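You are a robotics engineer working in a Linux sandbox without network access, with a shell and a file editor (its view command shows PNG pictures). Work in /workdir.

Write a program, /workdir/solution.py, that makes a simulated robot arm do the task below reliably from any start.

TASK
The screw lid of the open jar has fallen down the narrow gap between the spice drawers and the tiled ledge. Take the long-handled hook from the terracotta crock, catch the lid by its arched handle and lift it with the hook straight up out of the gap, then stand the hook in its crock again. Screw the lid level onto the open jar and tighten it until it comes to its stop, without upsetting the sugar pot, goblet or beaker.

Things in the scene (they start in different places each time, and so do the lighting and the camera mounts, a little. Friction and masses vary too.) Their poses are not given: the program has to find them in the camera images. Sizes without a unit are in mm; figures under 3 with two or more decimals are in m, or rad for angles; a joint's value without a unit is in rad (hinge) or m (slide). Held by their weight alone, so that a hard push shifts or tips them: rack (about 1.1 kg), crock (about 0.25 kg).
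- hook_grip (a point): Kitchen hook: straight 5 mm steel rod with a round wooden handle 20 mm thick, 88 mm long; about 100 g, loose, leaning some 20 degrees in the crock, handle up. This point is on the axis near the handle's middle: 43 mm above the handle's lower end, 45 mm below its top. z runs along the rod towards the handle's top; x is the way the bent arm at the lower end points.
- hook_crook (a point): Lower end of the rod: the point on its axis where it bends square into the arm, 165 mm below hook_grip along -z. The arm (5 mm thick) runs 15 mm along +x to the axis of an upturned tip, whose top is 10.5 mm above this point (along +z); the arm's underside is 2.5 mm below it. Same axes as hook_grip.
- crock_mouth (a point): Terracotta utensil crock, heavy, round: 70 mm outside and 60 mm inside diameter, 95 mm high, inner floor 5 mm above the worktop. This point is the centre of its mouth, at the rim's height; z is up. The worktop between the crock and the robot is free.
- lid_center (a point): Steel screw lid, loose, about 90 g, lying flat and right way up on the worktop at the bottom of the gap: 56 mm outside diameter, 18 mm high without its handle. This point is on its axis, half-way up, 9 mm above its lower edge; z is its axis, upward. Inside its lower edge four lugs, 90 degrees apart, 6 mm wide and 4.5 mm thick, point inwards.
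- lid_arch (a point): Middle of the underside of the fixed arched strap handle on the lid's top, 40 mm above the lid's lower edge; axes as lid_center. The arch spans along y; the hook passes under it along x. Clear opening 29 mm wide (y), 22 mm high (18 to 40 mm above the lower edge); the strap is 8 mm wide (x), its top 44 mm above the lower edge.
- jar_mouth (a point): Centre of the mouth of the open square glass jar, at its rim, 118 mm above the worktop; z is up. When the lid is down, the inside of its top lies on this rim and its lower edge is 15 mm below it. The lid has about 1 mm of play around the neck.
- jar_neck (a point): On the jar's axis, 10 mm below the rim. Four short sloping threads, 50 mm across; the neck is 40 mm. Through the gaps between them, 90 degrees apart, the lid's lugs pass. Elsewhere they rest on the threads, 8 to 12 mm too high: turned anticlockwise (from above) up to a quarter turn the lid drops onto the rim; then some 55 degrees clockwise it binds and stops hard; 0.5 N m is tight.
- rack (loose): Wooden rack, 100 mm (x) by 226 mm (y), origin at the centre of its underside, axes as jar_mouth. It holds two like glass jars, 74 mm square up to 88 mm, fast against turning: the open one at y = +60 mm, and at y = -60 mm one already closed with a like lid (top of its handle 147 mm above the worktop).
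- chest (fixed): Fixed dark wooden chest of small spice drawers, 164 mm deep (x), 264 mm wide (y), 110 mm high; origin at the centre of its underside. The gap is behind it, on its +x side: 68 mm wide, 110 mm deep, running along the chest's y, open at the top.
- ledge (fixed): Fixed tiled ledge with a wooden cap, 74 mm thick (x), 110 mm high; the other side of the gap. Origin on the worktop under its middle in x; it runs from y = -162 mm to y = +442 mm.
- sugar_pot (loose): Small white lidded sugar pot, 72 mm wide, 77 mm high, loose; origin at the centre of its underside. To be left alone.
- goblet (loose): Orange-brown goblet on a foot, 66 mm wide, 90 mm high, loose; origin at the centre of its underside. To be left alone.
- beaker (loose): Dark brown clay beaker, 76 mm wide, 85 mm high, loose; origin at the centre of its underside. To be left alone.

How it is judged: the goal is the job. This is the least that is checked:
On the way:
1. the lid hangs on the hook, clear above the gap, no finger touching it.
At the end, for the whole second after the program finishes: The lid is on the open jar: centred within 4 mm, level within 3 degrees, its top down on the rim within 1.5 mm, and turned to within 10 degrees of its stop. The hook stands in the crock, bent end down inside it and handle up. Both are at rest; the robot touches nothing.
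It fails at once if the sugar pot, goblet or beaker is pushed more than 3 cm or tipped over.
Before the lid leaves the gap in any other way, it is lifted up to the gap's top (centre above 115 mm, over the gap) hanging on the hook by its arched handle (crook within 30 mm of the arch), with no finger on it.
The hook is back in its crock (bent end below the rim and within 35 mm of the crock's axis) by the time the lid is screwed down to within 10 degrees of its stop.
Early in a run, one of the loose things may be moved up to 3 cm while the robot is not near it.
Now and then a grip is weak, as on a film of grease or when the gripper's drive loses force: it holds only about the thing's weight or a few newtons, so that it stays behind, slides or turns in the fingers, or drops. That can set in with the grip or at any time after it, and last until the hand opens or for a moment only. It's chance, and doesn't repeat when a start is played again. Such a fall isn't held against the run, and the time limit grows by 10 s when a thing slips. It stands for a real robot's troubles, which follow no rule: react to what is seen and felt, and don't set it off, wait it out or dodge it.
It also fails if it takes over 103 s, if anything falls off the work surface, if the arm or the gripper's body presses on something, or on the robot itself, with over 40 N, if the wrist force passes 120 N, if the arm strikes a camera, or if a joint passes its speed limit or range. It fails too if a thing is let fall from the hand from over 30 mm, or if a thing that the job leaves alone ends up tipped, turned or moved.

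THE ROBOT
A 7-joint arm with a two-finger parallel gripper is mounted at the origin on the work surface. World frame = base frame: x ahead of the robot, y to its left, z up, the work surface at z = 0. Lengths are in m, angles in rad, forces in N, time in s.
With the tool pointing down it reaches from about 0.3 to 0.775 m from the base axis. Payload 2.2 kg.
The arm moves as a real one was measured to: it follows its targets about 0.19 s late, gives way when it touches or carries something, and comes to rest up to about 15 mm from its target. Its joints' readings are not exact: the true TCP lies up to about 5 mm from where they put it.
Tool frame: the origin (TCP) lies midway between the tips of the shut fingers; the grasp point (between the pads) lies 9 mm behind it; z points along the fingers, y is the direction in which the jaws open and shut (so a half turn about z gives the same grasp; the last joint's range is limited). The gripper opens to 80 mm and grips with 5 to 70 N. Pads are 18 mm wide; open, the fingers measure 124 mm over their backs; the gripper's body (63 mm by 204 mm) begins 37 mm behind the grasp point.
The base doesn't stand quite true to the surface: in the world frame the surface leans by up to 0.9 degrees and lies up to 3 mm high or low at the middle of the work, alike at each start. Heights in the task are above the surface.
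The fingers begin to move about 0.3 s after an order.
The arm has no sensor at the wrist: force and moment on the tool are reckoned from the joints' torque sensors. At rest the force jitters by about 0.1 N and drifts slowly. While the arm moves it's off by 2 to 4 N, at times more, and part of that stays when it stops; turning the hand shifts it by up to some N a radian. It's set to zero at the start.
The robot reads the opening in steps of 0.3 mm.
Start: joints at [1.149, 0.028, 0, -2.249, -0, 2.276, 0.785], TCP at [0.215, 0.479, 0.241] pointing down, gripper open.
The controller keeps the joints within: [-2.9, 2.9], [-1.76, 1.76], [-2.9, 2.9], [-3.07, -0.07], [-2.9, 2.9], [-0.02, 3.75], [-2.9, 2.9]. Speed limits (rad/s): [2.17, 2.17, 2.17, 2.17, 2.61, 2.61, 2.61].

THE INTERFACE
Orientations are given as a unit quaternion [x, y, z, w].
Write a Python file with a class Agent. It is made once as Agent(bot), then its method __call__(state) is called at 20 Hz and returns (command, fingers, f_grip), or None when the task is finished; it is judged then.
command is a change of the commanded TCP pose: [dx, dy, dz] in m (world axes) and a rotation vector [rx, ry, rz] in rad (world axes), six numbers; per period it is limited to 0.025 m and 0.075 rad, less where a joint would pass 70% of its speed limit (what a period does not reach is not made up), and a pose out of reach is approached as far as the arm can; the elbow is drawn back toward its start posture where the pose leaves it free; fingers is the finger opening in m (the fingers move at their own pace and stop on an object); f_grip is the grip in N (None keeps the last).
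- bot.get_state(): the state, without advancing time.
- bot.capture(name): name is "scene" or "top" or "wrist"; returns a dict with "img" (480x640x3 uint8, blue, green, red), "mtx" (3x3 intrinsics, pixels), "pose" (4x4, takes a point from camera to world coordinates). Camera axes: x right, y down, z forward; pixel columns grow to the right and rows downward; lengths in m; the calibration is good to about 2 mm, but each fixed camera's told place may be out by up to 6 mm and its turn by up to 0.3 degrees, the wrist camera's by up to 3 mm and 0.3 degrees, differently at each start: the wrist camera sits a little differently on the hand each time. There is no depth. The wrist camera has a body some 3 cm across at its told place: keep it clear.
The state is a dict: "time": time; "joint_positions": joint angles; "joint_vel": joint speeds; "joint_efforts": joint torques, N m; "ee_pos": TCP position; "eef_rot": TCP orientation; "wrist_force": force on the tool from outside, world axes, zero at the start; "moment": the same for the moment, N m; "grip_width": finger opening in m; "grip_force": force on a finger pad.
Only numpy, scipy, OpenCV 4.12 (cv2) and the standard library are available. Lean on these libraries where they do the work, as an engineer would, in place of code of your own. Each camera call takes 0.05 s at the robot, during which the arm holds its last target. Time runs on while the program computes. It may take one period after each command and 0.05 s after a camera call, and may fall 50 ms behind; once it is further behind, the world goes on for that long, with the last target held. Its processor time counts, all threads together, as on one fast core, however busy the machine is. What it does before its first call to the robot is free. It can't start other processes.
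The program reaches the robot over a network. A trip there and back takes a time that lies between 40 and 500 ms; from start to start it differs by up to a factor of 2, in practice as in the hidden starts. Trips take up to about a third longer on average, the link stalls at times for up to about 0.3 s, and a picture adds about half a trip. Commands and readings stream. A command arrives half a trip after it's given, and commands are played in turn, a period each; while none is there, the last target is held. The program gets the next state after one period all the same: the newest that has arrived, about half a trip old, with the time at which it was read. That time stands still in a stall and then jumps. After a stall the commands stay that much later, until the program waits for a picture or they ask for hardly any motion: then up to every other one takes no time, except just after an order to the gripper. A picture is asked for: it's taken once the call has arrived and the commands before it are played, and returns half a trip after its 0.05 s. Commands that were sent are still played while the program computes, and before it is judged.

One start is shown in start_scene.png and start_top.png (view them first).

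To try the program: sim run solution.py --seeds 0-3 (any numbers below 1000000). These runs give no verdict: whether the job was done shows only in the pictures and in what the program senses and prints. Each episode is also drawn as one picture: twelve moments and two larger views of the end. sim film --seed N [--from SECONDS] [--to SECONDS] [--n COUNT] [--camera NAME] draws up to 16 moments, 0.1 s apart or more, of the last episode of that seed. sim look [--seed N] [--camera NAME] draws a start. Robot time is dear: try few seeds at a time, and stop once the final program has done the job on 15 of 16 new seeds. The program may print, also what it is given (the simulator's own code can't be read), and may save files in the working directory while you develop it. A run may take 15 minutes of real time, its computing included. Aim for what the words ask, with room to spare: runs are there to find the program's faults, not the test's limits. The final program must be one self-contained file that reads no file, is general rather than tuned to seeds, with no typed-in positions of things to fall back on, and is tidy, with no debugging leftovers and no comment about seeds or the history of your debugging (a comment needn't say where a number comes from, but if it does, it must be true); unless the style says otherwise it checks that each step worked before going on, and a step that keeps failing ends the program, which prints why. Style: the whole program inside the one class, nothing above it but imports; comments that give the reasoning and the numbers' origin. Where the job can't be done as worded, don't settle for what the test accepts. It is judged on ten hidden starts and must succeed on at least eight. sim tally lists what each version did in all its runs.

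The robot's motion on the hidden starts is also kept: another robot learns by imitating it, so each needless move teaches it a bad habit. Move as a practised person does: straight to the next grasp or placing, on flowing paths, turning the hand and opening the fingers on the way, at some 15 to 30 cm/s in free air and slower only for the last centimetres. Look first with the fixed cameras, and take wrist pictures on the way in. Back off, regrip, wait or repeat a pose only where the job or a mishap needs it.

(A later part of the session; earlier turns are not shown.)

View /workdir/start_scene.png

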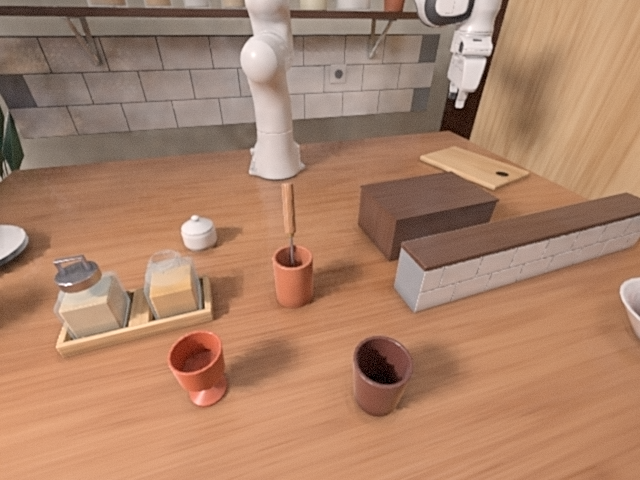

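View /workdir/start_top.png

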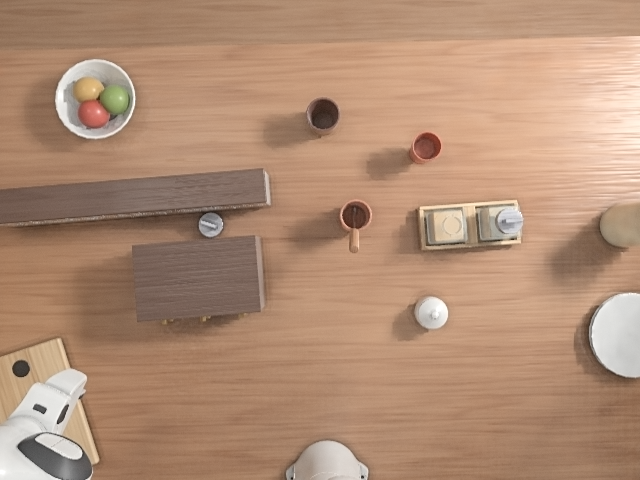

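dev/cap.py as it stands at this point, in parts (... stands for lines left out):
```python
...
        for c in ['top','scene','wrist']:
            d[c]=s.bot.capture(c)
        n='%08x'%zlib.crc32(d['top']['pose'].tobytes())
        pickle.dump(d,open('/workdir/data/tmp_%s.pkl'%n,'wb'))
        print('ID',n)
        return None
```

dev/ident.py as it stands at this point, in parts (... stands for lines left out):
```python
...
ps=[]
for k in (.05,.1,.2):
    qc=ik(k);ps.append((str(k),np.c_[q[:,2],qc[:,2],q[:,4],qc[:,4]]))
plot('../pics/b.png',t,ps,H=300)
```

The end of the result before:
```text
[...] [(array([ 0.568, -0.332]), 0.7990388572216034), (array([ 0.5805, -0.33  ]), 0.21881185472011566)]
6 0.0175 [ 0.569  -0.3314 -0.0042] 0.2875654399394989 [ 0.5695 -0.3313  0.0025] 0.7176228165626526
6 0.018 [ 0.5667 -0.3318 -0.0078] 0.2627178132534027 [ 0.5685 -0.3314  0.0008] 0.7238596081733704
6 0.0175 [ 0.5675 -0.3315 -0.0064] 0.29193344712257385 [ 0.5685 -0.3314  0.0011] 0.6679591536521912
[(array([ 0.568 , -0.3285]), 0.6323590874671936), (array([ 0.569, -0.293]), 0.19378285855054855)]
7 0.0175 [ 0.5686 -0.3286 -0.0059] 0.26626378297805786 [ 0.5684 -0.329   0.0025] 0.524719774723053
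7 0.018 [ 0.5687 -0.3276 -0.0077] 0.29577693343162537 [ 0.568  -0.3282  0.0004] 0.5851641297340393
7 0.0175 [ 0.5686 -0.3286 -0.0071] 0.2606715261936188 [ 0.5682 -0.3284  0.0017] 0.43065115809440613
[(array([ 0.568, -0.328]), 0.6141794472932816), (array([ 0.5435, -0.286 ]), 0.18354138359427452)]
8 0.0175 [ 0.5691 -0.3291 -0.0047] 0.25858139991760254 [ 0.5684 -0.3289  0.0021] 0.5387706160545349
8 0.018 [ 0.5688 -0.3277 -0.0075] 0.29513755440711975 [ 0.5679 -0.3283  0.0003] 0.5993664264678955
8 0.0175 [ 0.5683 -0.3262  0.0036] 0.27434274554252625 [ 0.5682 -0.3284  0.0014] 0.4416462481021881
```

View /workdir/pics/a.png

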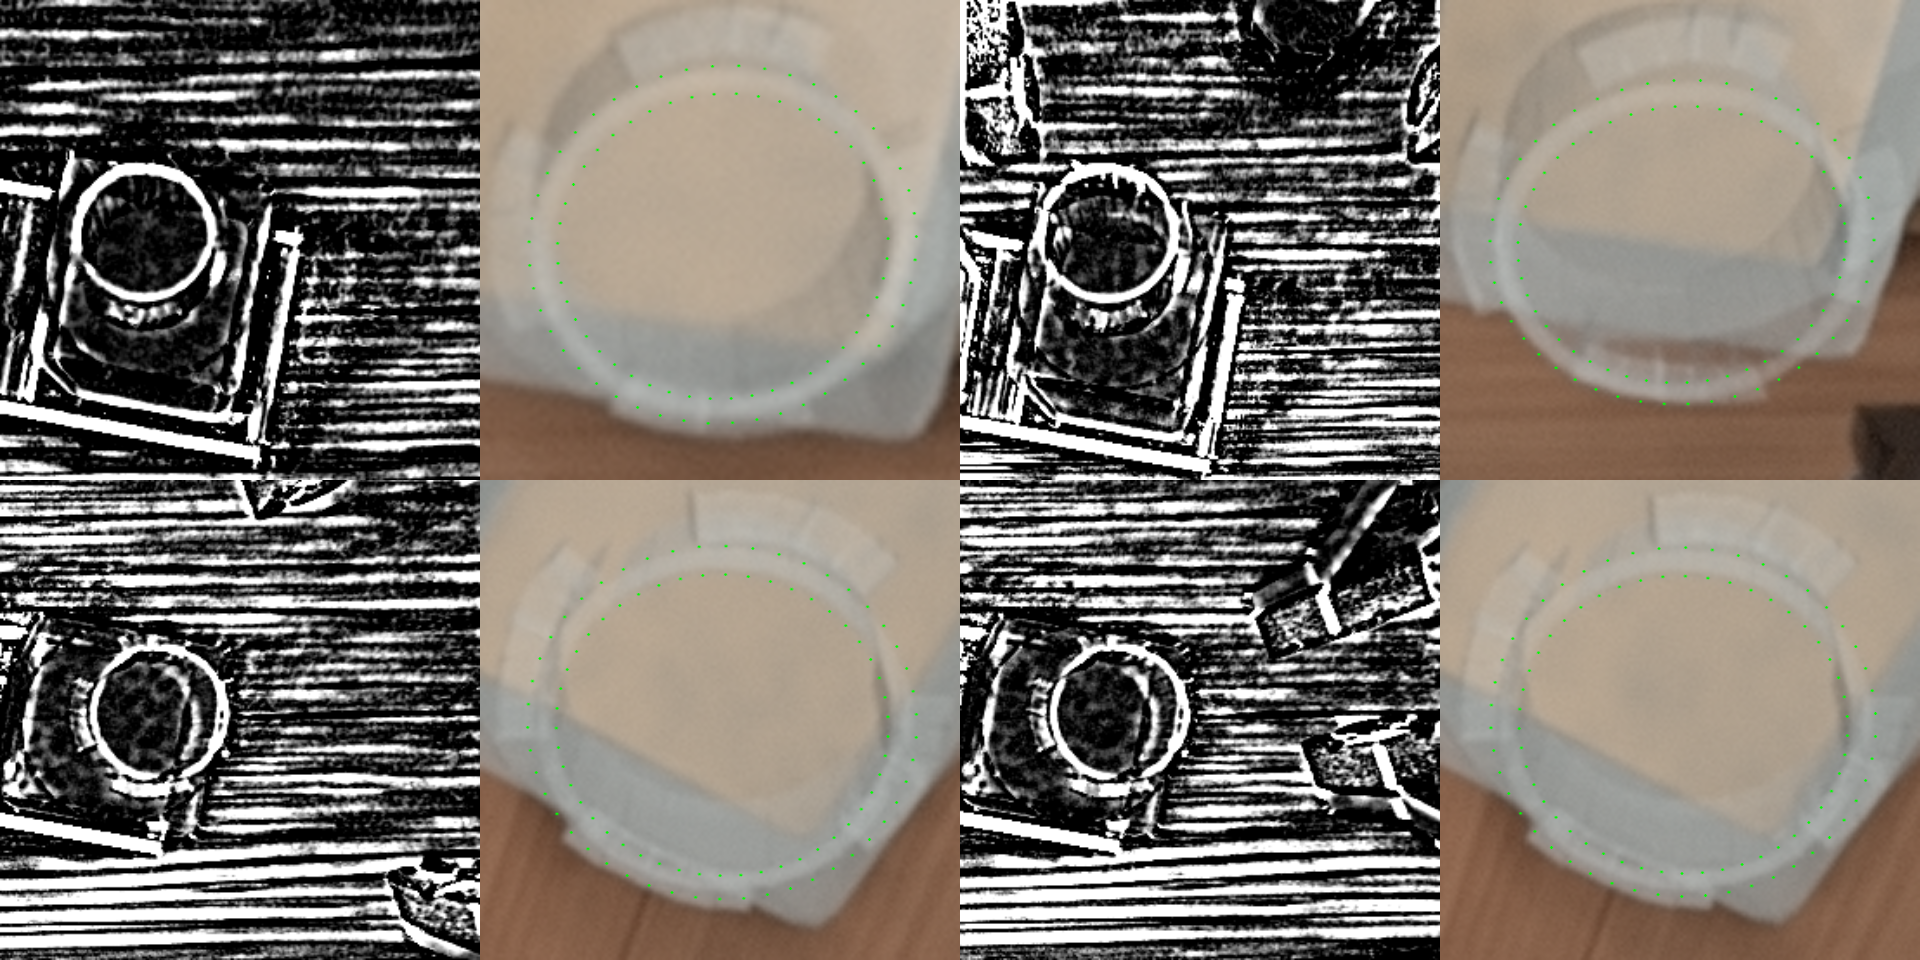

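```bash
cd /workdir; cat > solution.py <<'E'
from collections import deque

import cv2
import numpy as np
from scipy.optimize import differential_evolution
from scipy.spatial.transform import Rotation as Rot


class Agent:
    class GiveUp(Exception):
        pass

    DT = 0.05
    FAST, NEAR, SLOW, TURN = 0.28, 0.12, 0.035, 1.2
    DH = ((0, .333, 0), (0, 0, -1), (0, .316, 1), (.0825, 0, 1), (-.0825, .384, -1), (0, 0, 1), (.088, 0, 1))
    K_JOINT = np.diag([35, 30, 38, 25, 30, 22, 9.5])
    K_TOOL = np.diag([440, 440, 440, 20, 20, 20])
    FRICTION = np.array([.45, 1.2, .3, .6, .75, .7, .33])
    WALL_TOP, RIM, CROCK_TOP = 0.110, 0.118, 0.095

    def __init__(self, bot):
        cv2.setNumThreads(1)
        self.bot = bot
        self.job = None
        self.fingers, self.grip = 0.08, 60.0
        self.trip = 0.1

    def __call__(self, state):
        self.sense(state)
        if self.job is None:
            self.ref = self.sent = self.model = self.tool
            self.refs = deque([self.tool] * 16, 16)
            self.trim, self.push, self.stiff = np.zeros(6), np.zeros(7), np.ones(6)
            self.job = self.run()
        try:
            next(self.job)
        except StopIteration:
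            return None
        except self.GiveUp as why:
            print("Giving up:", why)
            return None
        return self.servo(), self.fingers, self.grip

    def sense(self, state):
        self.state = state
        self.tool = self.frame(state["ee_pos"], Rot.from_quat(state["eef_rot"]))

    def note(self, *a):
        pass

    # ------------------------------------------------------------------ geometry

    @staticmethod
    def frame(pos, rot=None):
        T = np.eye(4)
        T[:3, 3] = pos
        if rot is not None:
            T[:3, :3] = rot.as_matrix()
        return T

    def level(self, pos, yaw):
        return self.frame(pos, Rot.from_euler("z", yaw))

    def down(self, pos, yaw):
        return self.frame(pos, Rot.from_euler("xz", [np.pi, yaw]))

    @staticmethod
    def yaw_of(T):
        return np.arctan2(T[1, 0], T[0, 0])

    @staticmethod
    def wrap(angle, period=2 * np.pi):
        return (angle + period / 2) % period - period / 2

    @staticmethod
    def twist(A, B):
        return np.r_[A[:3, 3] - B[:3, 3], Rot.from_matrix(A[:3, :3] @ B[:3, :3].T).as_rotvec()]

    def shifted(self, T, step):
        step = np.r_[step, np.zeros(6 - len(step))]
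        return self.frame(T[:3, 3] + step[:3], Rot.from_rotvec(step[3:]) * Rot.from_matrix(T[:3, :3]))

    def coords(self, T):
        tilt = Rot.align_vectors(T[:3, 2], [0, 0, -1])[0]
        middle = np.arctan2(T[1, 3], T[0, 3]) + np.pi / 4
        yaw = middle + self.wrap(self.yaw_of(tilt.inv().as_matrix() @ T[:3, :3]) - middle)
        return np.r_[T[:3, 3], tilt.as_rotvec()[:2], yaw]

    # ------------------------------------------------------------------ motion

    def jacobians(self):
        T, axes, origins = np.eye(4), [], []
        for (a, d, twist), q in zip(self.DH, self.state["joint_positions"]):
            ca, sa, c, s = 1 - abs(twist), twist, np.cos(q), np.sin(q)
            T = T @ [[c, -s, 0, a], [s * ca, c * ca, -sa, -d * sa], [s * sa, c * sa, ca, d * ca], [0, 0, 0, 1]]
            axes.append(T[:3, 2])
            origins.append(T[:3, 3])
        return [np.vstack([np.cross(axes, T[:3, 3] + T[:3, 2] * reach - origins).T, np.transpose(axes)])
                for reach in (0.219, 0.125)]

    def servo(self):
        speed = self.twist(self.ref, self.refs[-1]) / self.DT
        self.refs.append(self.ref)
        due = self.refs[-1 - min(round((self.trip + 0.1) / self.DT), 15)]
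        step = 0.33 * self.twist(due, self.model)
        self.model = self.shifted(self.model, step)
        error = self.twist(self.model, self.tool)
        weighted = step * [1, 1, 1, .01, .01, .01]
        error -= step * np.clip(error @ weighted / (step @ weighted + 1e-12), -1, 1)
        error *= self.stiff
        calm = 1 / (1 + step @ weighted / (0.1 * self.DT) ** 2)
        limit = np.array([.02, .02, .02, .06, .06, .06])
        self.trim = np.clip(self.trim + calm * self.DT * error * [1.7, 1.7, 1.7, 1.2, 1.2, 1.2], -limit, limit)
        J, Jk = self.jacobians()
        way = np.tanh(np.linalg.pinv(J) @ (error + 0.5 * speed) / 0.003)
        self.push += 0.5 * (0.85 * self.FRICTION * way - self.push)
        lead = J @ np.linalg.solve(self.K_JOINT + Jk.T @ self.K_TOOL @ Jk, self.push)
        command = self.twist(self.shifted(self.ref, self.trim + 0.3 * calm * error + lead), self.sent)
        command /= max(1, np.linalg.norm(command[:3]) / 0.024, np.linalg.norm(command[3:]) / 0.072)
        self.sent = self.shifted(self.sent, command)
        return command

    def move(self, *legs, until=None, turn=None):
        points, times = [self.coords(self.ref)], [0.0]
        for pose, speed in legs:
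            points.append(self.coords(pose))
            d = points[-1] - points[-2]
            times.append(times[-1] + max(np.linalg.norm(d[:3]) / speed, np.linalg.norm(d[3:5]) / 0.6,
                                         np.linalg.norm(d[3:]) / (turn or self.TURN), 1e-3))
        n = int(np.clip(max(speed for _, speed in legs) / 0.025, 3, 10))
        window = np.hanning(n + 2)[1:-1]
        clock = np.arange(2 - n, times[-1] / self.DT + n) * self.DT
        path = [np.convolve(np.interp(clock, times, c), window / window.sum(), "valid") for c in np.transpose(points)]
        for p in np.transpose(path):
            self.ref = self.shifted(self.down(p[:3], p[5]), [0, 0, 0, p[3], p[4]])
            yield
            if until and until():
                return True
        return False

    def wait(self, seconds, until=None):
        for _ in range(round(seconds / self.DT)):
            if until and until():
                return True
            yield
        return False

    def settle(self, tolerance, seconds=1.0, tip=0.0):
        yield from self.wait(seconds, lambda: np.linalg.norm((self.tool - self.ref)[:3] @ [0, 0, tip, 1]) < tolerance)

    def close(self):
        self.fingers = 0.0
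        yield from self.wait(0.3)
        widths = deque(maxlen=3)
        for _ in range(40):
            widths.append(self.state["grip_width"])
            if len(widths) == 3 and np.ptp(widths) < 0.0005 and (self.state["grip_force"] > 1 or widths[0] < 0.003):
                break
            yield

    def open(self, width):
        start = self.state["grip_width"]
        self.fingers = width
        yield from self.wait(1.5, lambda: self.state["grip_width"] > start + 0.006)

    # ------------------------------------------------------------------ vision tools

    def look(self, name):
        view = self.bot.capture(name)
        self.sense(self.bot.get_state())
        log = cv2.GaussianBlur(cv2.LUT(view["img"], np.log(np.arange(20, 276, dtype=np.float32))), (0, 0), 0.8)
        view["f"] = cv2.transform(log, np.float32([[1 / 3, 1 / 3, 1 / 3], [1.5, 0, -1.5], [0, -2, 2]]))
        view["grad"] = [cv2.Sobel(view["f"], -1, i, 1 - i, scale=1 / 8) for i in (1, 0)]
        view["P"] = view["mtx"] @ np.linalg.inv(view["pose"])[:3]
        if name == "wrist":
            view["tool"] = view["pose"] @ np.linalg.inv(self.mount)
            self.model = self.tool
            self.refs.extend([self.ref] * 16)
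        return view

    def locate(self, view, centre, reach, res, feature, size, shape, yaws=(0,), count=1):
        k, n = int(size / res), np.int32((np.array(reach) * [1, 1] + size) / res)
        corner = np.array(centre[:2]) - n * res
        warp = view["P"] @ [[0, res, corner[0]], [res, 0, corner[1]], [0, 0, centre[2]], [0, 0, 1]]
        plan = feature(cv2.warpPerspective(view["f"], warp, (2 * n[1] + 1, 2 * n[0] + 1),
                                           flags=cv2.INTER_LINEAR | cv2.WARP_INVERSE_MAP, borderMode=cv2.BORDER_REPLICATE))
        x, y = np.mgrid[-k:k + 1, -k:k + 1] * res
        maps = []
        for a in yaws:
            inside, outside = shape(x * np.cos(a) + y * np.sin(a), y * np.cos(a) - x * np.sin(a))
            maps.append(cv2.matchTemplate(np.float32(plan), np.float32(inside / inside.sum() - outside / outside.sum()), cv2.TM_CCORR))
        best, peaks = np.max(maps, 0), []
        for _ in range(count):
            _, score, _, (j, i) = cv2.minMaxLoc(best)
            peaks.append((np.r_[corner + (np.array([i, j]) + k) * res, centre[2]], yaws[np.argmax([m[i, j] for m in maps])], score))
            cv2.circle(best, (j, i), k, -9, -1)
        return peaks

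    @staticmethod
    def disc(r, margin):
        return lambda x, y: (np.hypot(x, y) < r, abs(np.hypot(x, y) - r - margin / 2) < margin / 2)

    @staticmethod
    def line(a, b, n):
        p = np.linspace(a, b, n + 1)
        return np.stack([p[:-1], p[1:]], 1)

    @staticmethod
    def arc(r, z, n, middle=0.0, half=np.pi):
        a = middle + np.linspace(-half, half, n + 1)
        r = r / np.cos(half / n)
        p = np.c_[r * np.cos(a), r * np.sin(a), z + 0 * a]
        return np.stack([p[:-1], p[1:]], 1)

    def rectangle(self, a, b, z, na, nb):
        c = np.array([[-a, -b, 2 * z], [a, -b, 2 * z], [a, b, 2 * z], [-a, b, 2 * z]]) / 2
        return np.vstack([self.line(c[i], c[(i + 1) % 4], (na, nb)[i % 2]) for i in range(4)])

    def tube(self, a, b, r, eye, n):
        a, b = np.array(a, float), np.array(b, float)
        axis = (b - a) / np.linalg.norm(b - a)
        out = eye - a - axis * ((eye - a) @ axis)
        k = r / np.linalg.norm(out)
        near, side = out * k * k, np.cross(axis, out) * k * np.sqrt(1 - k * k)
        return np.vstack([self.line(a + near + side, b + near + side, n), self.line(b + near - side, a + near - side, n)])

    @staticmethod
    def frames(pos, rot):
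        T = np.tile(np.eye(4), (len(pos), 1, 1))
        T[:, :3, :3], T[:, :3, 3] = rot.as_matrix(), pos
        return T

    def upright(self, X):
        return self.frames(X[:, :3], Rot.from_euler("z", X[:, 3:4]))

    @staticmethod
    def gradients(view, edges, poses):
        P = np.float32(view["P"] @ poses)
        q = np.float32(edges.reshape(-1, 3)) @ P[:, :, :3].transpose(0, 2, 1) + P[:, None, :, 3]
        q = (q[..., :2] / q[..., 2:]).reshape(len(P), -1, 2, 2)
        middle, t = (q[:, :, 0] + q[:, :, 1]) / 2, q[:, :, 1] - q[:, :, 0]
        t /= np.hypot(t[..., :1], t[..., 1:]) + 1e-9
        gx, gy = (cv2.remap(g, middle, None, cv2.INTER_LINEAR) for g in view["grad"])
        return gx * t[..., 1:] - gy * t[..., :1], gx * t[..., :1] + gy * t[..., 1:]

    def support(self, view, edges, poses, soft=0.03):
        across, along = (np.sqrt(np.einsum("...i,...i", g, g)) for g in self.gradients(view, edges, poses))
        g = across - 0.7 * along
        return (g / (abs(g) + soft)).mean(1)

    @staticmethod
    def fit(score, guess, span, rounds=25):
        guess, span = np.array(guess, float), np.array(span, float) + 1e-9
        start = guess + span * np.random.default_rng(0).uniform(-1, 1, (40, len(guess)))
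        start[0] = guess
        best = differential_evolution(lambda X: -score(X.T), np.c_[guess - span, guess + span], init=start, maxiter=rounds, tol=0,
                                      mutation=(0.4, 0.9), recombination=0.8, vectorized=True, updating="deferred", polish=False, rng=0)
        return best.x, -best.fun

    # ------------------------------------------------------------------ finding the things

    def steel_discs(self, view, centre, reach, res, count=1):
        peaks = self.locate(view, np.add(centre, [0, 0, .018]), reach, res, lambda f: f[..., 1], .036, self.disc(.028, .007), count=count)
        return [(p - [0, 0, .018], score) for p, _, score in peaks]

    def find_gap(self, top):
        walls = np.vstack([self.line([x, -.08, .11], [x, .08, .11], 10) for x in (-.198, -.034, .034, .108)])
        trials = []
        for lid, contrast in self.steel_discs(top, [.5, 0, 0], (.28, .6), .003, count=4):
            X = np.array([[lid[0] + dx, lid[1], 0, a] for dx in np.linspace(-.008, .008, 5) for a in np.radians(np.arange(-30, 31))])
            scores = self.support(top, walls, self.upright(X))
            trials.append((scores.max() * contrast, lid, X[scores.argmax()]))
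        quality, lid, x = max(trials, key=lambda t: t[0])
        if quality < 0.1:
            raise self.GiveUp("no lid is seen in the gap")
        gap = self.level(x[:3], x[3])
        chest = self.rectangle(.164, .264, .11, 10, 14) - [.116, 0, 0]
        slides = gap @ np.array([self.frame([0, y, 0]) for y in np.arange(-.13, .13, .002)])
        return slides[self.support(top, chest, slides).argmax()], lid

    def fit_gap(self, view, z):
        gap = self.shifted(self.gap, [0, 0, z - self.gap[2, 3]])
        walls = np.vstack([self.line([x, -.1, .11], [x, .1, .11], 20) for x in (-.034, .034, .108)])
        place = lambda X: gap @ self.upright(np.c_[X[:, 0], 0 * X, X[:, 1]])
        x, score = self.fit(lambda X: self.support(view, walls, place(X)), [0, 0], [.007, .04], 15)
        self.note("gap", x, score, (view, walls, place(x[None])[0]))
        return place(x[None])[0]

    def fit_lid(self, view, guess, reach, rise):
        far = np.linalg.norm(view["pose"][:3, 3] - guess)
        (pos, contrast), = self.steel_discs(view, guess, reach, .001)
        top, strap = self.arc(.028, .018, 40), self.rectangle(.008, .037, .044, 3, 12)
        ray = (view["pose"][:3, 3] - pos) / (view["pose"][2, 3] - pos[2])
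        place = lambda X: self.upright(np.c_[pos + X[:, 2:3] * ray + X[:, :3] * [1, 1, 0], X[:, 3]])
        x, _ = self.fit(lambda X: self.support(view, top, place(X), .1), np.zeros(4), [.003, .003, rise, 0], 12)
        X = np.array([[*x[:3], a] for a in np.radians(np.arange(0, 180, 2))])
        x = X[self.support(view, strap, place(X)).argmax()]
        x, score = self.fit(lambda X: self.support(view, top, place(X), .1) + self.support(view, strap, place(X)) / 2,
                            x, [.0015, .0015, rise / 2, .1], 20)
        lid = place(x[None])[0]
        self.note("lid", lid[:3, 3], np.degrees(x[3]), contrast, score, (view, np.vstack([top, strap]), lid))
        return lid if contrast > 0.12 and score > 0.5 else None

    def leaning(self, X):
        azimuth, lean = X[:, 3], X[:, 4]
        r = .0273 - .0875 * np.tan(lean)
        return self.frames(X[:, :3] + np.c_[r * np.cos(azimuth), r * np.sin(azimuth), .0075 + 0 * r],
                           Rot.from_euler("ZY", np.c_[azimuth + np.pi, -lean]))

    def find_crocks(self, view, centre, reach, rise, count=1):
        rim = np.vstack([self.arc(r, .095, 24) for r in (.03, .035)])
        peaks = self.locate(view, np.add(centre, [0, 0, .095]), reach, .003, lambda f: f[..., 2], .05, self.disc(.035, .012), count=count)
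        fits = [self.fit(lambda X: self.support(view, rim, self.upright(X)), [*p[:2], centre[2], 0], [.012, .012, rise, 0], 18 if rise else 8)
                for p, _, _ in peaks]
        self.note("crock", fits[0], (view, rim, self.frame(fits[0][0][:3])))
        return [(x[:3], score) for x, score in fits]

    def find_hook(self, view, crocks):
        sides = np.vstack([self.line([0, s * r, a], [0, s * r, b], 8) for s in (1, -1) for r, a, b in ((.0025, .02, .1), (.01, .125, .205))])
        trials = []
        for crock, rim_score in crocks:
            X = np.array([[*crock, a, lean] for a in np.radians(np.arange(0, 360, 2)) for lean in (.38, .44, .5)])
            scores = self.support(view, sides, self.leaning(X))
            trials.append((scores.max() + rim_score, X[scores.argmax()]))
        x = max(trials, key=lambda t: t[0])[1]
        eye = np.linalg.solve(self.leaning(x[None])[0], view["pose"][:, 3])[:3]
        edges = np.vstack([self.tube([0, 0, .02], [0, 0, .1], .0025, eye, 8), self.tube([0, 0, .124], [0, 0, .208], .01, eye, 12), self.arc(.01, .21, 10)])
        x, score = self.fit(lambda X: self.support(view, edges, self.leaning(X)), [*x[:4], .44], [.0015, .0015, 0, .08, .12])
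        self.note("hook", x[:3], np.degrees(x[3:]), score, (view, edges, self.leaning(x[None])[0]))
        return x, score

    def fit_held_hook(self, view):
        held = view["tool"] @ self.held
        eye = np.linalg.solve(held, view["pose"][:, 3])[:3]
        pad = np.linalg.solve(self.held, [0, 0, -.009, 1])[2]
        toward = np.arctan2(eye[1], eye[0])
        handle = np.vstack([self.tube([0, 0, .126], [0, 0, pad - .015], .01, eye, 10), self.arc(.01, .122, 8, toward, 1.0)])
        rod = self.tube([0, 0, 0], [0, 0, .085], .0025, eye, 12)
        arm = np.vstack([self.tube([.002, 0, 0], [.015, 0, 0], .0025, eye, 4), self.arc(.0025, 0, 4, 0, 1.2) + [.015, 0, 0]])
        edges = np.vstack([handle, rod, arm])
        place = lambda X: held @ self.frames(X[:, :3] + [0, 0, pad], Rot.from_euler("zyx", X[:, :2:-1])) @ self.frame([0, 0, -pad])
        x, score = self.fit(lambda X: self.support(view, edges, place(X)), np.zeros(6), [.003, .004, .004, .04, .05, .3], 50)
        self.note("held", x[:3], np.degrees(x[3:]), score, (view, edges, place(x[None])[0]))
        return np.linalg.solve(view["tool"], place(x[None])[0]), score

    def find_rack(self, top):
        def jars(x, y):
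            d = np.maximum(abs(x), abs(abs(y) - .06)) - .037
            return d < 0, (d > 0) & (d < .03)
        (pos, yaw, contrast), = self.locate(top, [.5, 0, .088], (.28, .6), .005, lambda f: f @ [.5, 1, 0], .14, jars, np.radians(np.arange(-40, 41, 5)))
        if contrast < 0.2:
            raise self.GiveUp("the rack is not seen")
        outline = self.rectangle(.1, .226, .018, 10, 20)
        lid = self.arc(.028, .121, 30) - [0, .06, 0]
        x, score = self.fit(lambda X: self.support(top, np.vstack([outline, lid]), self.upright(X)), [*pos[:2], 0, yaw], [.012, .018, 0, .1])
        self.note("rack", x, score, (top, np.vstack([outline, lid]), self.level(x[:3], x[3])))
        return self.level(x[:3], x[3]) @ self.frame([0, .06, self.RIM])

    def fit_mouth(self, view, guess):
        kernel = cv2.getStructuringElement(cv2.MORPH_ELLIPSE, (9, 9))
        ridges = lambda f: np.minimum(cv2.morphologyEx(f[..., 0].copy(), cv2.MORPH_TOPHAT, kernel) / .025, 1)
        ring = lambda x, y: (abs(np.hypot(x, y) - .019) < .0007, abs(abs(np.hypot(x, y) - .019) - .0022) < .0005)
        (pos, _, contrast), = self.locate(view, guess, .04, .0005, ridges, .024, ring)
        rim = np.vstack([self.arc(.02, 0, 48), self.arc(.018, 0, 48)[:, ::-1]])
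        ray = (view["pose"][:3, 3] - pos) / (view["pose"][2, 3] - pos[2])
        place = lambda X: self.upright(np.c_[pos + X[:, 2:3] * ray + X * [1, 1, 0], 0 * X[:, 0]])

        def brighter_inside(X):
            g = self.gradients(view, rim, place(X))[0][..., 0]
            return (g / (abs(g) + .01)).mean(1)
        x, score = self.fit(brighter_inside, np.zeros(3), [.0015, .0015, .008])
        self.note("mouth", place(x[None])[0, :3, 3], contrast, score, (view, rim, place(x[None])[0]))
        return place(x[None])[0, :3, 3] if score > 0.3 else None

    def fit_held_lid(self, view):
        held = view["tool"] @ self.held
        front = self.yaw_of(view["tool"]) - self.yaw_of(held)
        edges = np.vstack([self.arc(.028, .018, 36, front, 1.1), self.arc(.028, 0, 24, front, .7)])
        place = lambda X: held @ self.upright(np.c_[X, 0 * X[:, 0]])
        x, score = self.fit(lambda X: self.support(view, edges, place(X)), np.zeros(3), [.005, .005, .003], 30)
        self.note("heldlid", np.linalg.solve(view["tool"], place(x[None])[0])[:3, 3], self.held[:3, 3], score, (view, edges, place(x[None])[0]))
        return np.linalg.solve(view["tool"], place(x[None])[0]), score

    # ------------------------------------------------------------------ the job

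    def holding(self, pose):
        return pose @ np.linalg.inv(self.held)

    def run(self):
        before = self.state["time"]
        self.mount = np.linalg.solve(self.tool, self.bot.capture("wrist")["pose"])
        top = self.look("top")
        self.trip = (self.state["time"] - before - 0.075) / 2.5
        self.gap, lid = self.find_gap(top)
        self.lid = self.fit_lid(top, lid, .006, 0)
        self.stand, _ = self.find_hook(top, self.find_crocks(top, [.5, 0, 0], (.28, .6), 0, count=3))
        self.note("trip", self.trip)
        yield from self.take_hook()
        yield from self.catch_lid()
        yield from self.lay_lid()
        yield from self.return_hook()
        yield from self.take_lid()
        yield from self.screw_lid()

    def take_hook(self):
        grasp = self.down([0, 0, .171], 0)
        self.fingers = 0.05
        hook = self.leaning(self.stand[None])[0]
        above = hook @ self.frame([0, 0, .075]) @ grasp
        yield from self.move((above, self.FAST))
        yield from self.wait(0.15)
        view = self.look("wrist")
        self.stand, score = self.find_hook(view, self.find_crocks(view, self.stand[:3], .045, .008))
        hook = self.leaning(self.stand[None])[0]
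        yield from self.move((hook @ self.frame([0, 0, .05]) @ grasp, self.NEAR), (hook @ grasp, .08))
        yield from self.settle(.002, .5)
        yield from self.close()
        self.held = np.linalg.solve(self.tool, hook)
        self.note("grasp", self.held[:3, 3], self.state["grip_width"])

    def hook_start(self, lid, z):
        options = []
        for yaw in self.yaw_of(lid) + np.array([0, np.pi]):
            start = self.level(lid[:3, 3], yaw) @ self.frame([-.0265, 0, z])
            room = .034 - .0025 - abs(np.linalg.solve(self.gap, start)[0, 3])
            hand = self.coords(self.holding(start))
            wrist = abs(hand[5] - np.arctan2(hand[1], hand[0]) - np.pi / 4)
            cost = abs(hand[5] - self.coords(self.ref)[5]) + 600 * max(0, .005 - room) + 100 * (wrist > 2.6)
            options.append((cost, start, room))
        _, start, room = min(options, key=lambda o: o[0])
        self.note("room", room, np.degrees(self.yaw_of(start)))
        return self.shifted(start, -self.gap[:3, 0] * np.sign(np.linalg.solve(self.gap, start)[0, 3]) * max(0, .003 - room) / 2)

    def centred(self, hook):
        middle = hook @ self.frame([.0075, 0, 0])
        return self.shifted(hook, -self.gap[:3, 0] * np.linalg.solve(self.gap, middle)[0, 3])

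    def catch_lid(self):
        hook = self.tool @ self.held
        out = self.level(self.stand[:3], self.yaw_of(hook)) @ self.frame([-.0075, 0, .135])
        above = self.hook_start(self.lid, .145)
        yield from self.move((self.holding(hook @ self.frame([0, 0, .03])), self.NEAR), (self.holding(out), .2), (self.holding(above), self.FAST))
        yield from self.wait(0.25)
        view = self.look("wrist")
        self.held, score = self.fit_held_hook(view)
        lid = self.fit_lid(view, self.lid[:3, 3], .045, .01)
        self.gap = self.shifted(self.gap, self.gap[:3, 0] * (self.gap[:3, 0] @ (lid - self.lid)[:3, 3]))
        self.gap = self.fit_gap(view, lid[2, 3])
        self.lid = lid
        start = self.hook_start(lid, .025)
        up = lambda pose, dz: self.shifted(pose, [0, 0, dz])
        yield from self.move((self.holding(self.centred(up(start, .095))), self.NEAR), (self.holding(up(start, .04)), self.NEAR),
                             (self.holding(up(start, .015)), .07), (self.holding(start), self.SLOW))
        yield from self.settle(.002, .8, .17)
        self.note("at start", self.twist(self.tool @ self.held, start))
        self.look("wrist")
        under = self.level(lid[:3, 3], self.yaw_of(start)) @ self.frame([-.0045, 0, .025])
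        yield from self.move((self.holding(under), self.SLOW))
        yield from self.settle(.0015, .6, .17)
        self.note("under", self.twist(self.tool @ self.held, under))
        self.look("wrist")
        yield from self.move((self.holding(up(under, .018)), .05), (self.holding(self.centred(up(under, .04))), .08),
                             (self.holding(self.centred(up(under, .155))), .15))
        yield from self.wait(0.15)
        view = self.look("wrist")
        self.fit_lid(view, (view["tool"] @ self.held @ [.0075, 0, -.0375, 1])[:3], .015, .01)

    def lay_lid(self):
        hook = self.ref @ self.held
        self.spot = (self.gap @ [-.11, -.06, self.WALL_TOP, 1])[:3]
        now, then = self.coords(self.ref)[5], self.wrap(self.stand[3] + np.pi)
        rest = self.level(self.spot, now + np.clip(then - now, -.8, .8)) @ self.frame([-.0075, 0, .025])
        up = lambda pose, dz: self.shifted(pose, [0, 0, dz])
        yield from self.move((self.holding(up(rest, .04)), .18), (self.holding(up(rest, .02)), .08), (self.holding(rest), .045))
        yield from self.settle(.002, .6, .17)
        self.note("rest", self.twist(self.tool @ self.held, rest))

    def return_hook(self):
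        up = lambda pose, dz: self.shifted(pose, [0, 0, dz])
        free = self.ref @ self.held @ self.frame([-.025, 0, 0])
        above = self.level(self.stand[:3], self.stand[3] + np.pi) @ self.frame([-.0075, 0, .135])
        yield from self.move((self.holding(free), .05), (self.holding(up(free @ self.frame([-.005, 0, 0]), .04)), self.NEAR),
                             (self.holding(up(above, .035)), self.FAST), (self.holding(above), .2))
        yield from self.wait(0.15)
        view = self.look("wrist")
        (self.stand[:3], score), = self.find_crocks(view, self.stand[:3], .04, .008)
        self.fit_held_hook(view)
        stand = self.leaning(np.array([[*self.stand[:4], .38]]))[0]
        enter = self.level(self.stand[:3], self.stand[3] + np.pi) @ self.frame([-.0075, 0, .085])
        yield from self.move((self.holding(enter), .15), (self.holding(stand @ self.frame([0, 0, .02])), .15), (self.holding(up(stand, .001)), .05))
        yield from self.settle(.003, .5, .17)
        yield from self.open(.05)

    def take_lid(self):
        back = self.ref @ self.frame([0, 0, -.065])
        yaw = np.arctan2(self.spot[1], self.spot[0]) - .2
        self.fingers = .08
        yield from self.move((back, .18), (self.down(self.spot + [0, -.08, .12], yaw), self.FAST), (self.down(self.spot + [0, 0, .075], yaw), self.FAST))
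        top = self.look("top")
        view = self.look("wrist")
        self.find_hook(top, self.find_crocks(top, self.stand[:3], .03, 0))
        self.jar = self.find_rack(top)
        lid = self.fit_lid(view, self.spot, .04, .008)
        grasp = self.down(lid[:3, 3] + [0, 0, .004], yaw)
        yield from self.move((self.shifted(grasp, [0, 0, .04]), self.NEAR), (self.shifted(grasp, [0, 0, .012]), .08), (grasp, .04))
        yield from self.settle(.0015, .6)
        yield from self.close()
        self.held = np.linalg.solve(self.tool, lid)
        self.note("grasp", self.held[:3, 3], self.state["grip_width"])

    def screw_lid(self):
        up = lambda pose, dz: self.shifted(pose, [0, 0, dz])
        lid = self.ref @ self.held
        bearing = np.arctan2(self.jar[1, 3], self.jar[0, 3])
        offset = self.yaw_of(lid) - self.yaw_of(self.ref)
        yaw = bearing + .35 + self.wrap(self.yaw_of(self.jar) + np.pi / 4 - offset - bearing - .35, np.pi / 2)
        ahead = np.array([np.cos(yaw), np.sin(yaw), 0])
        watch = self.level(self.jar[:3, 3] + [0, 0, .06] - .025 * ahead, yaw + offset)
        over = lambda k: self.level([*((1 - k) * lid[:2, 3] + k * watch[:2, 3]), .235], (1 - k) * self.yaw_of(lid) + k * (self.yaw_of(lid) + self.wrap(yaw + offset - self.yaw_of(lid))))
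        yield from self.move((self.holding(up(lid, .03)), .15), (self.holding(over(.25)), self.FAST), (self.holding(over(.75)), self.FAST), (self.holding(watch), .2))
        yield from self.wait(0.4)
        view = self.look("wrist")
        mouth = self.fit_mouth(view, self.jar[:3, 3])
        self.held, score = self.fit_held_lid(view)
        seat = self.level(mouth - [0, 0, .015], yaw + offset)
        yield from self.move((self.holding(up(seat, .04)), .1), (self.holding(up(seat, .018)), .03))
        for _ in range(20):
            self.note("hover", self.twist(self.tool @ self.held, up(seat, .018)))
            if np.linalg.norm(self.twist(self.tool @ self.held, seat)[:2]) < .0004: break
            yield
        f0 = self.state["wrist_force"][2]
        yield from self.move((self.holding(up(seat, -.012)), .025), until=lambda: self.state["wrist_force"][2] - f0 > 4)
        self.stiff[2] = 0
        yield from self.wait(0.3)
        self.note("seated", self.twist(self.tool @ self.held, seat), self.state["wrist_force"][2] - f0)
        self.look("wrist")
        self.stiff[:] = 0
        t0 = self.state["joint_efforts"][6]
        lid = self.ref @ self.held
        yield from self.move((self.holding(lid @ self.level([0, 0, 0], -1.5)), .1), turn=.5, until=lambda: abs(self.state["joint_efforts"][6] - t0) > .45)
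        yield from self.wait(0.3)
        self.note("turned", self.twist(self.tool @ self.held, seat), self.state["joint_efforts"][6] - t0)
        self.ref = self.tool
        yield from self.open(.08)
        self.stiff[:] = 1
        yield from self.move((up(self.ref, .07), .15))
        yield from self.wait(0.2)
        view = self.look("wrist")
        self.fit_lid(view, seat[:3, 3], .01, .008)
E
cat > dev/wrap.txt <<'E'


import pickle as _pk, zlib as _zl, time as _tm, traceback as _tb
_Base = Agent
class Agent(_Base):
    def __init__(s, bot):
        super().__init__(bot); s.L=[]; s.V=[]; s.N=[]; s.id=None
        np.set_printoptions(precision=4, suppress=True, linewidth=200)
    def look(s, name):
        v=super().look(name); v['n']=len(s.V)
        s.V.append(dict(img=v['img'],mtx=v['mtx'],pose=v['pose'],name=name,t=s.state['time'],tool=v.get('tool'),held=getattr(s,'held',None)))
        if s.id is None: s.id='%08x'%_zl.crc32(v['pose'].tobytes()); print('ID',s.id)
        return v
    def note(s, *a):
        if isinstance(a[-1],tuple) and isinstance(a[-1][0],dict):
            v,e,T=a[-1]; s.N.append((a[0],v['n'],e@T[:3,:3].T+T[:3,3])); a=a[:-1]
        print('%.2f'%s.state['time'],*[round(float(x),4) if isinstance(x,(float,np.floating)) else x for x in a])
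    def __call__(s, st):
        try: r=super().__call__(st)
        except Exception: print(_tb.format_exc()); r=None
        s.L.append((s.state,s.ref,s.sent,getattr(s,'held',None)))
        if r is None: _pk.dump((s.L,s.V,s.N),open('/workdir/data/tmp_%s.pkl'%s.id,'wb'))
        return r
E
cat > go.sh <<'E'
#!/bin/bash
cd /workdir; cat ${2:-solution.py} dev/wrap.txt > dev/dbg.py
sim run dev/dbg.py --seeds $1 > last.log; cat last.log >> all.log
awk '/^seed [0-9]+:/{s=$2; sub(":","",s)} /^ *ID /{print "mv data/tmp_"$2".pkl data/run_"s".pkl"}' last.log | sh
grep -v "^ *ID " last.log
E
chmod +x go.sh
cat > dev/show.py <<'E'
from u import *
import sys
L,V,N=load('run_'+sys.argv[1])
ims=[]
for i,v in enumerate(V):
    im=v['img'].copy()
    for n,k,e in N:
        if k==i:
            for p in pr(v,e.mean(1)): cv2.circle(im,tuple(np.int32(p*16)),10,(0,255,0),-1,cv2.LINE_AA,4)
    cv2.putText(im,'%d t=%.1f'%(i,v['t']),(5,20),0,.6,(255,255,255),2);ims.append(im)
cv2.imwrite('../pics/a.png',tile(ims,3 if len(ims)<13 else 4))
a,b=(float(sys.argv[2]),float(sys.argv[3])) if len(sys.argv)>2 else (0,999)
L=[l for l in L if a<=l[0]['time']<=b]
t=[l[0]['time'] for l in L]
er=np.degrees([(R.from_quat(l[0]['eef_rot'])*R.from_matrix(l[1][:3,:3]).inv()).as_rotvec() for l in L])
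p=np.array([l[0]['ee_pos'] for l in L])
sp=np.linalg.norm([fk(l[0]['joint_positions'])[2][:3]@l[0]['joint_vel'] for l in L],axis=1)
plot('../pics/b.png',t,[('speed',sp),('z',np.c_[p[:,2],[l[1][2,3] for l in L]]),('e',np.clip((p-[l[1][:3,3] for l in L])*1000,-8,8)),('er',np.clip(er,-3,3)),('F',[l[0]['wrist_force'] for l in L]),('M,t7',[np.r_[l[0]['moment'],l[0]['joint_efforts'][6]] for l in L]),('w,f',[[l[0]['grip_width']*1000,l[0]['grip_force']] for l in L])],H=190)
E
./go.sh 0; cd dev; python3 show.py 0
```

View /workdir/pics/a.png

View /workdir/pics/b.png

```text
seed 0: ran (25.87 s, 0.82 s of it while the program computed)
  peaks (forces smoothed over 0.04 s; joint_speed as a share of its limit): {'wrist_N': 23.06, 'joint_speed': 0.58}
  printed:
    0.29 lid [ 0.5864  0.2851 -0.    ] 85.4046 0.4444 1.1018
    0.29 crock (array([ 0.7415, -0.2007, -0.    , -0.    ]), np.float64(0.7098537087440491))
    0.29 hook [ 0.6367 -0.0364 -0.    ] [174.0211  24.9337] 0.6621
    0.29 trip 0.0867
    3.48 crock (array([ 0.6337, -0.0384, -0.0011,  0.    ]), np.float64(0.5887876749038696))
    3.48 hook [ 0.6349 -0.0384 -0.0011] [174.4485  26.326 ] 0.7109
    5.87 grasp [-0.0013  0.0004  0.1707] 0.0188
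    5.87 room 0.0311 85.4046
    9.10 held [-0.003  -0.0006 -0.0003] [0.6041 1.3947 0.8148] 0.7901
    9.10 lid [0.589  0.2777 0.0035] 85.5043 0.5255 1.0406
    9.10 gap [-0.0039 -0.0182] 0.6894
    9.10 room 0.0282 85.5043
    10.95 at start [-0.0002 -0.0006  0.001  -0.0013 -0.0002  0.0001]
    12.18 under [ 0.0001 -0.0012 -0.0009 -0.0007 -0.0041  0.0055]
    14.32 lid [0.5908 0.292  0.1606] 84.6735 0.39 0.829
    16.34 rest [-0.0011  0.0015  0.0006 -0.0007  0.004   0.0005]
    19.23 crock (array([ 0.5959, -0.0016,  0.0068,  0.    ]), np.float64(0.2948435842990875))
    19.23 held [-0.0001  0.     -0.0021] [ 0.2456  1.1192 -7.4981] 0.6598
    24.33 crock (array([ 0.5917,  0.014 ,  0.0068, -0.    ]), np.float64(0.30127811431884766))
    24.33 hook [0.5913 0.0153 0.0068] [186.1096  32.0651] 0.4728
    24.33 rack [ 0.561  -0.3843 -0.     -0.192 ] 0.7533
    24.33 lid [0.4162 0.221  0.1028] 11.1413 0.024 0.2662
    Traceback (most recent call last):
      File "/workdir/dev/dbg.py", line 568, in __call__
        try: r=super().__call__(st)
               ~~~~~~~~~~~~~~~~^^^^
      File "/workdir/dev/dbg.py", line 36, in __call__
        next(self.job)
        ~~~~^^^^^^^^^^
      File "/workdir/dev/dbg.py", line 402, in run
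        yield from self.take_lid()
      File "/workdir/dev/dbg.py", line 504, in take_lid
        grasp = self.down(lid[:3, 3] + [0, 0, .004], yaw)
                          ~~~^^^^^^^
    TypeError: 'NoneType' object is not subscriptable
seed 0 drawn, picture: /workdir/pics/film_42_0.png
1 run
```

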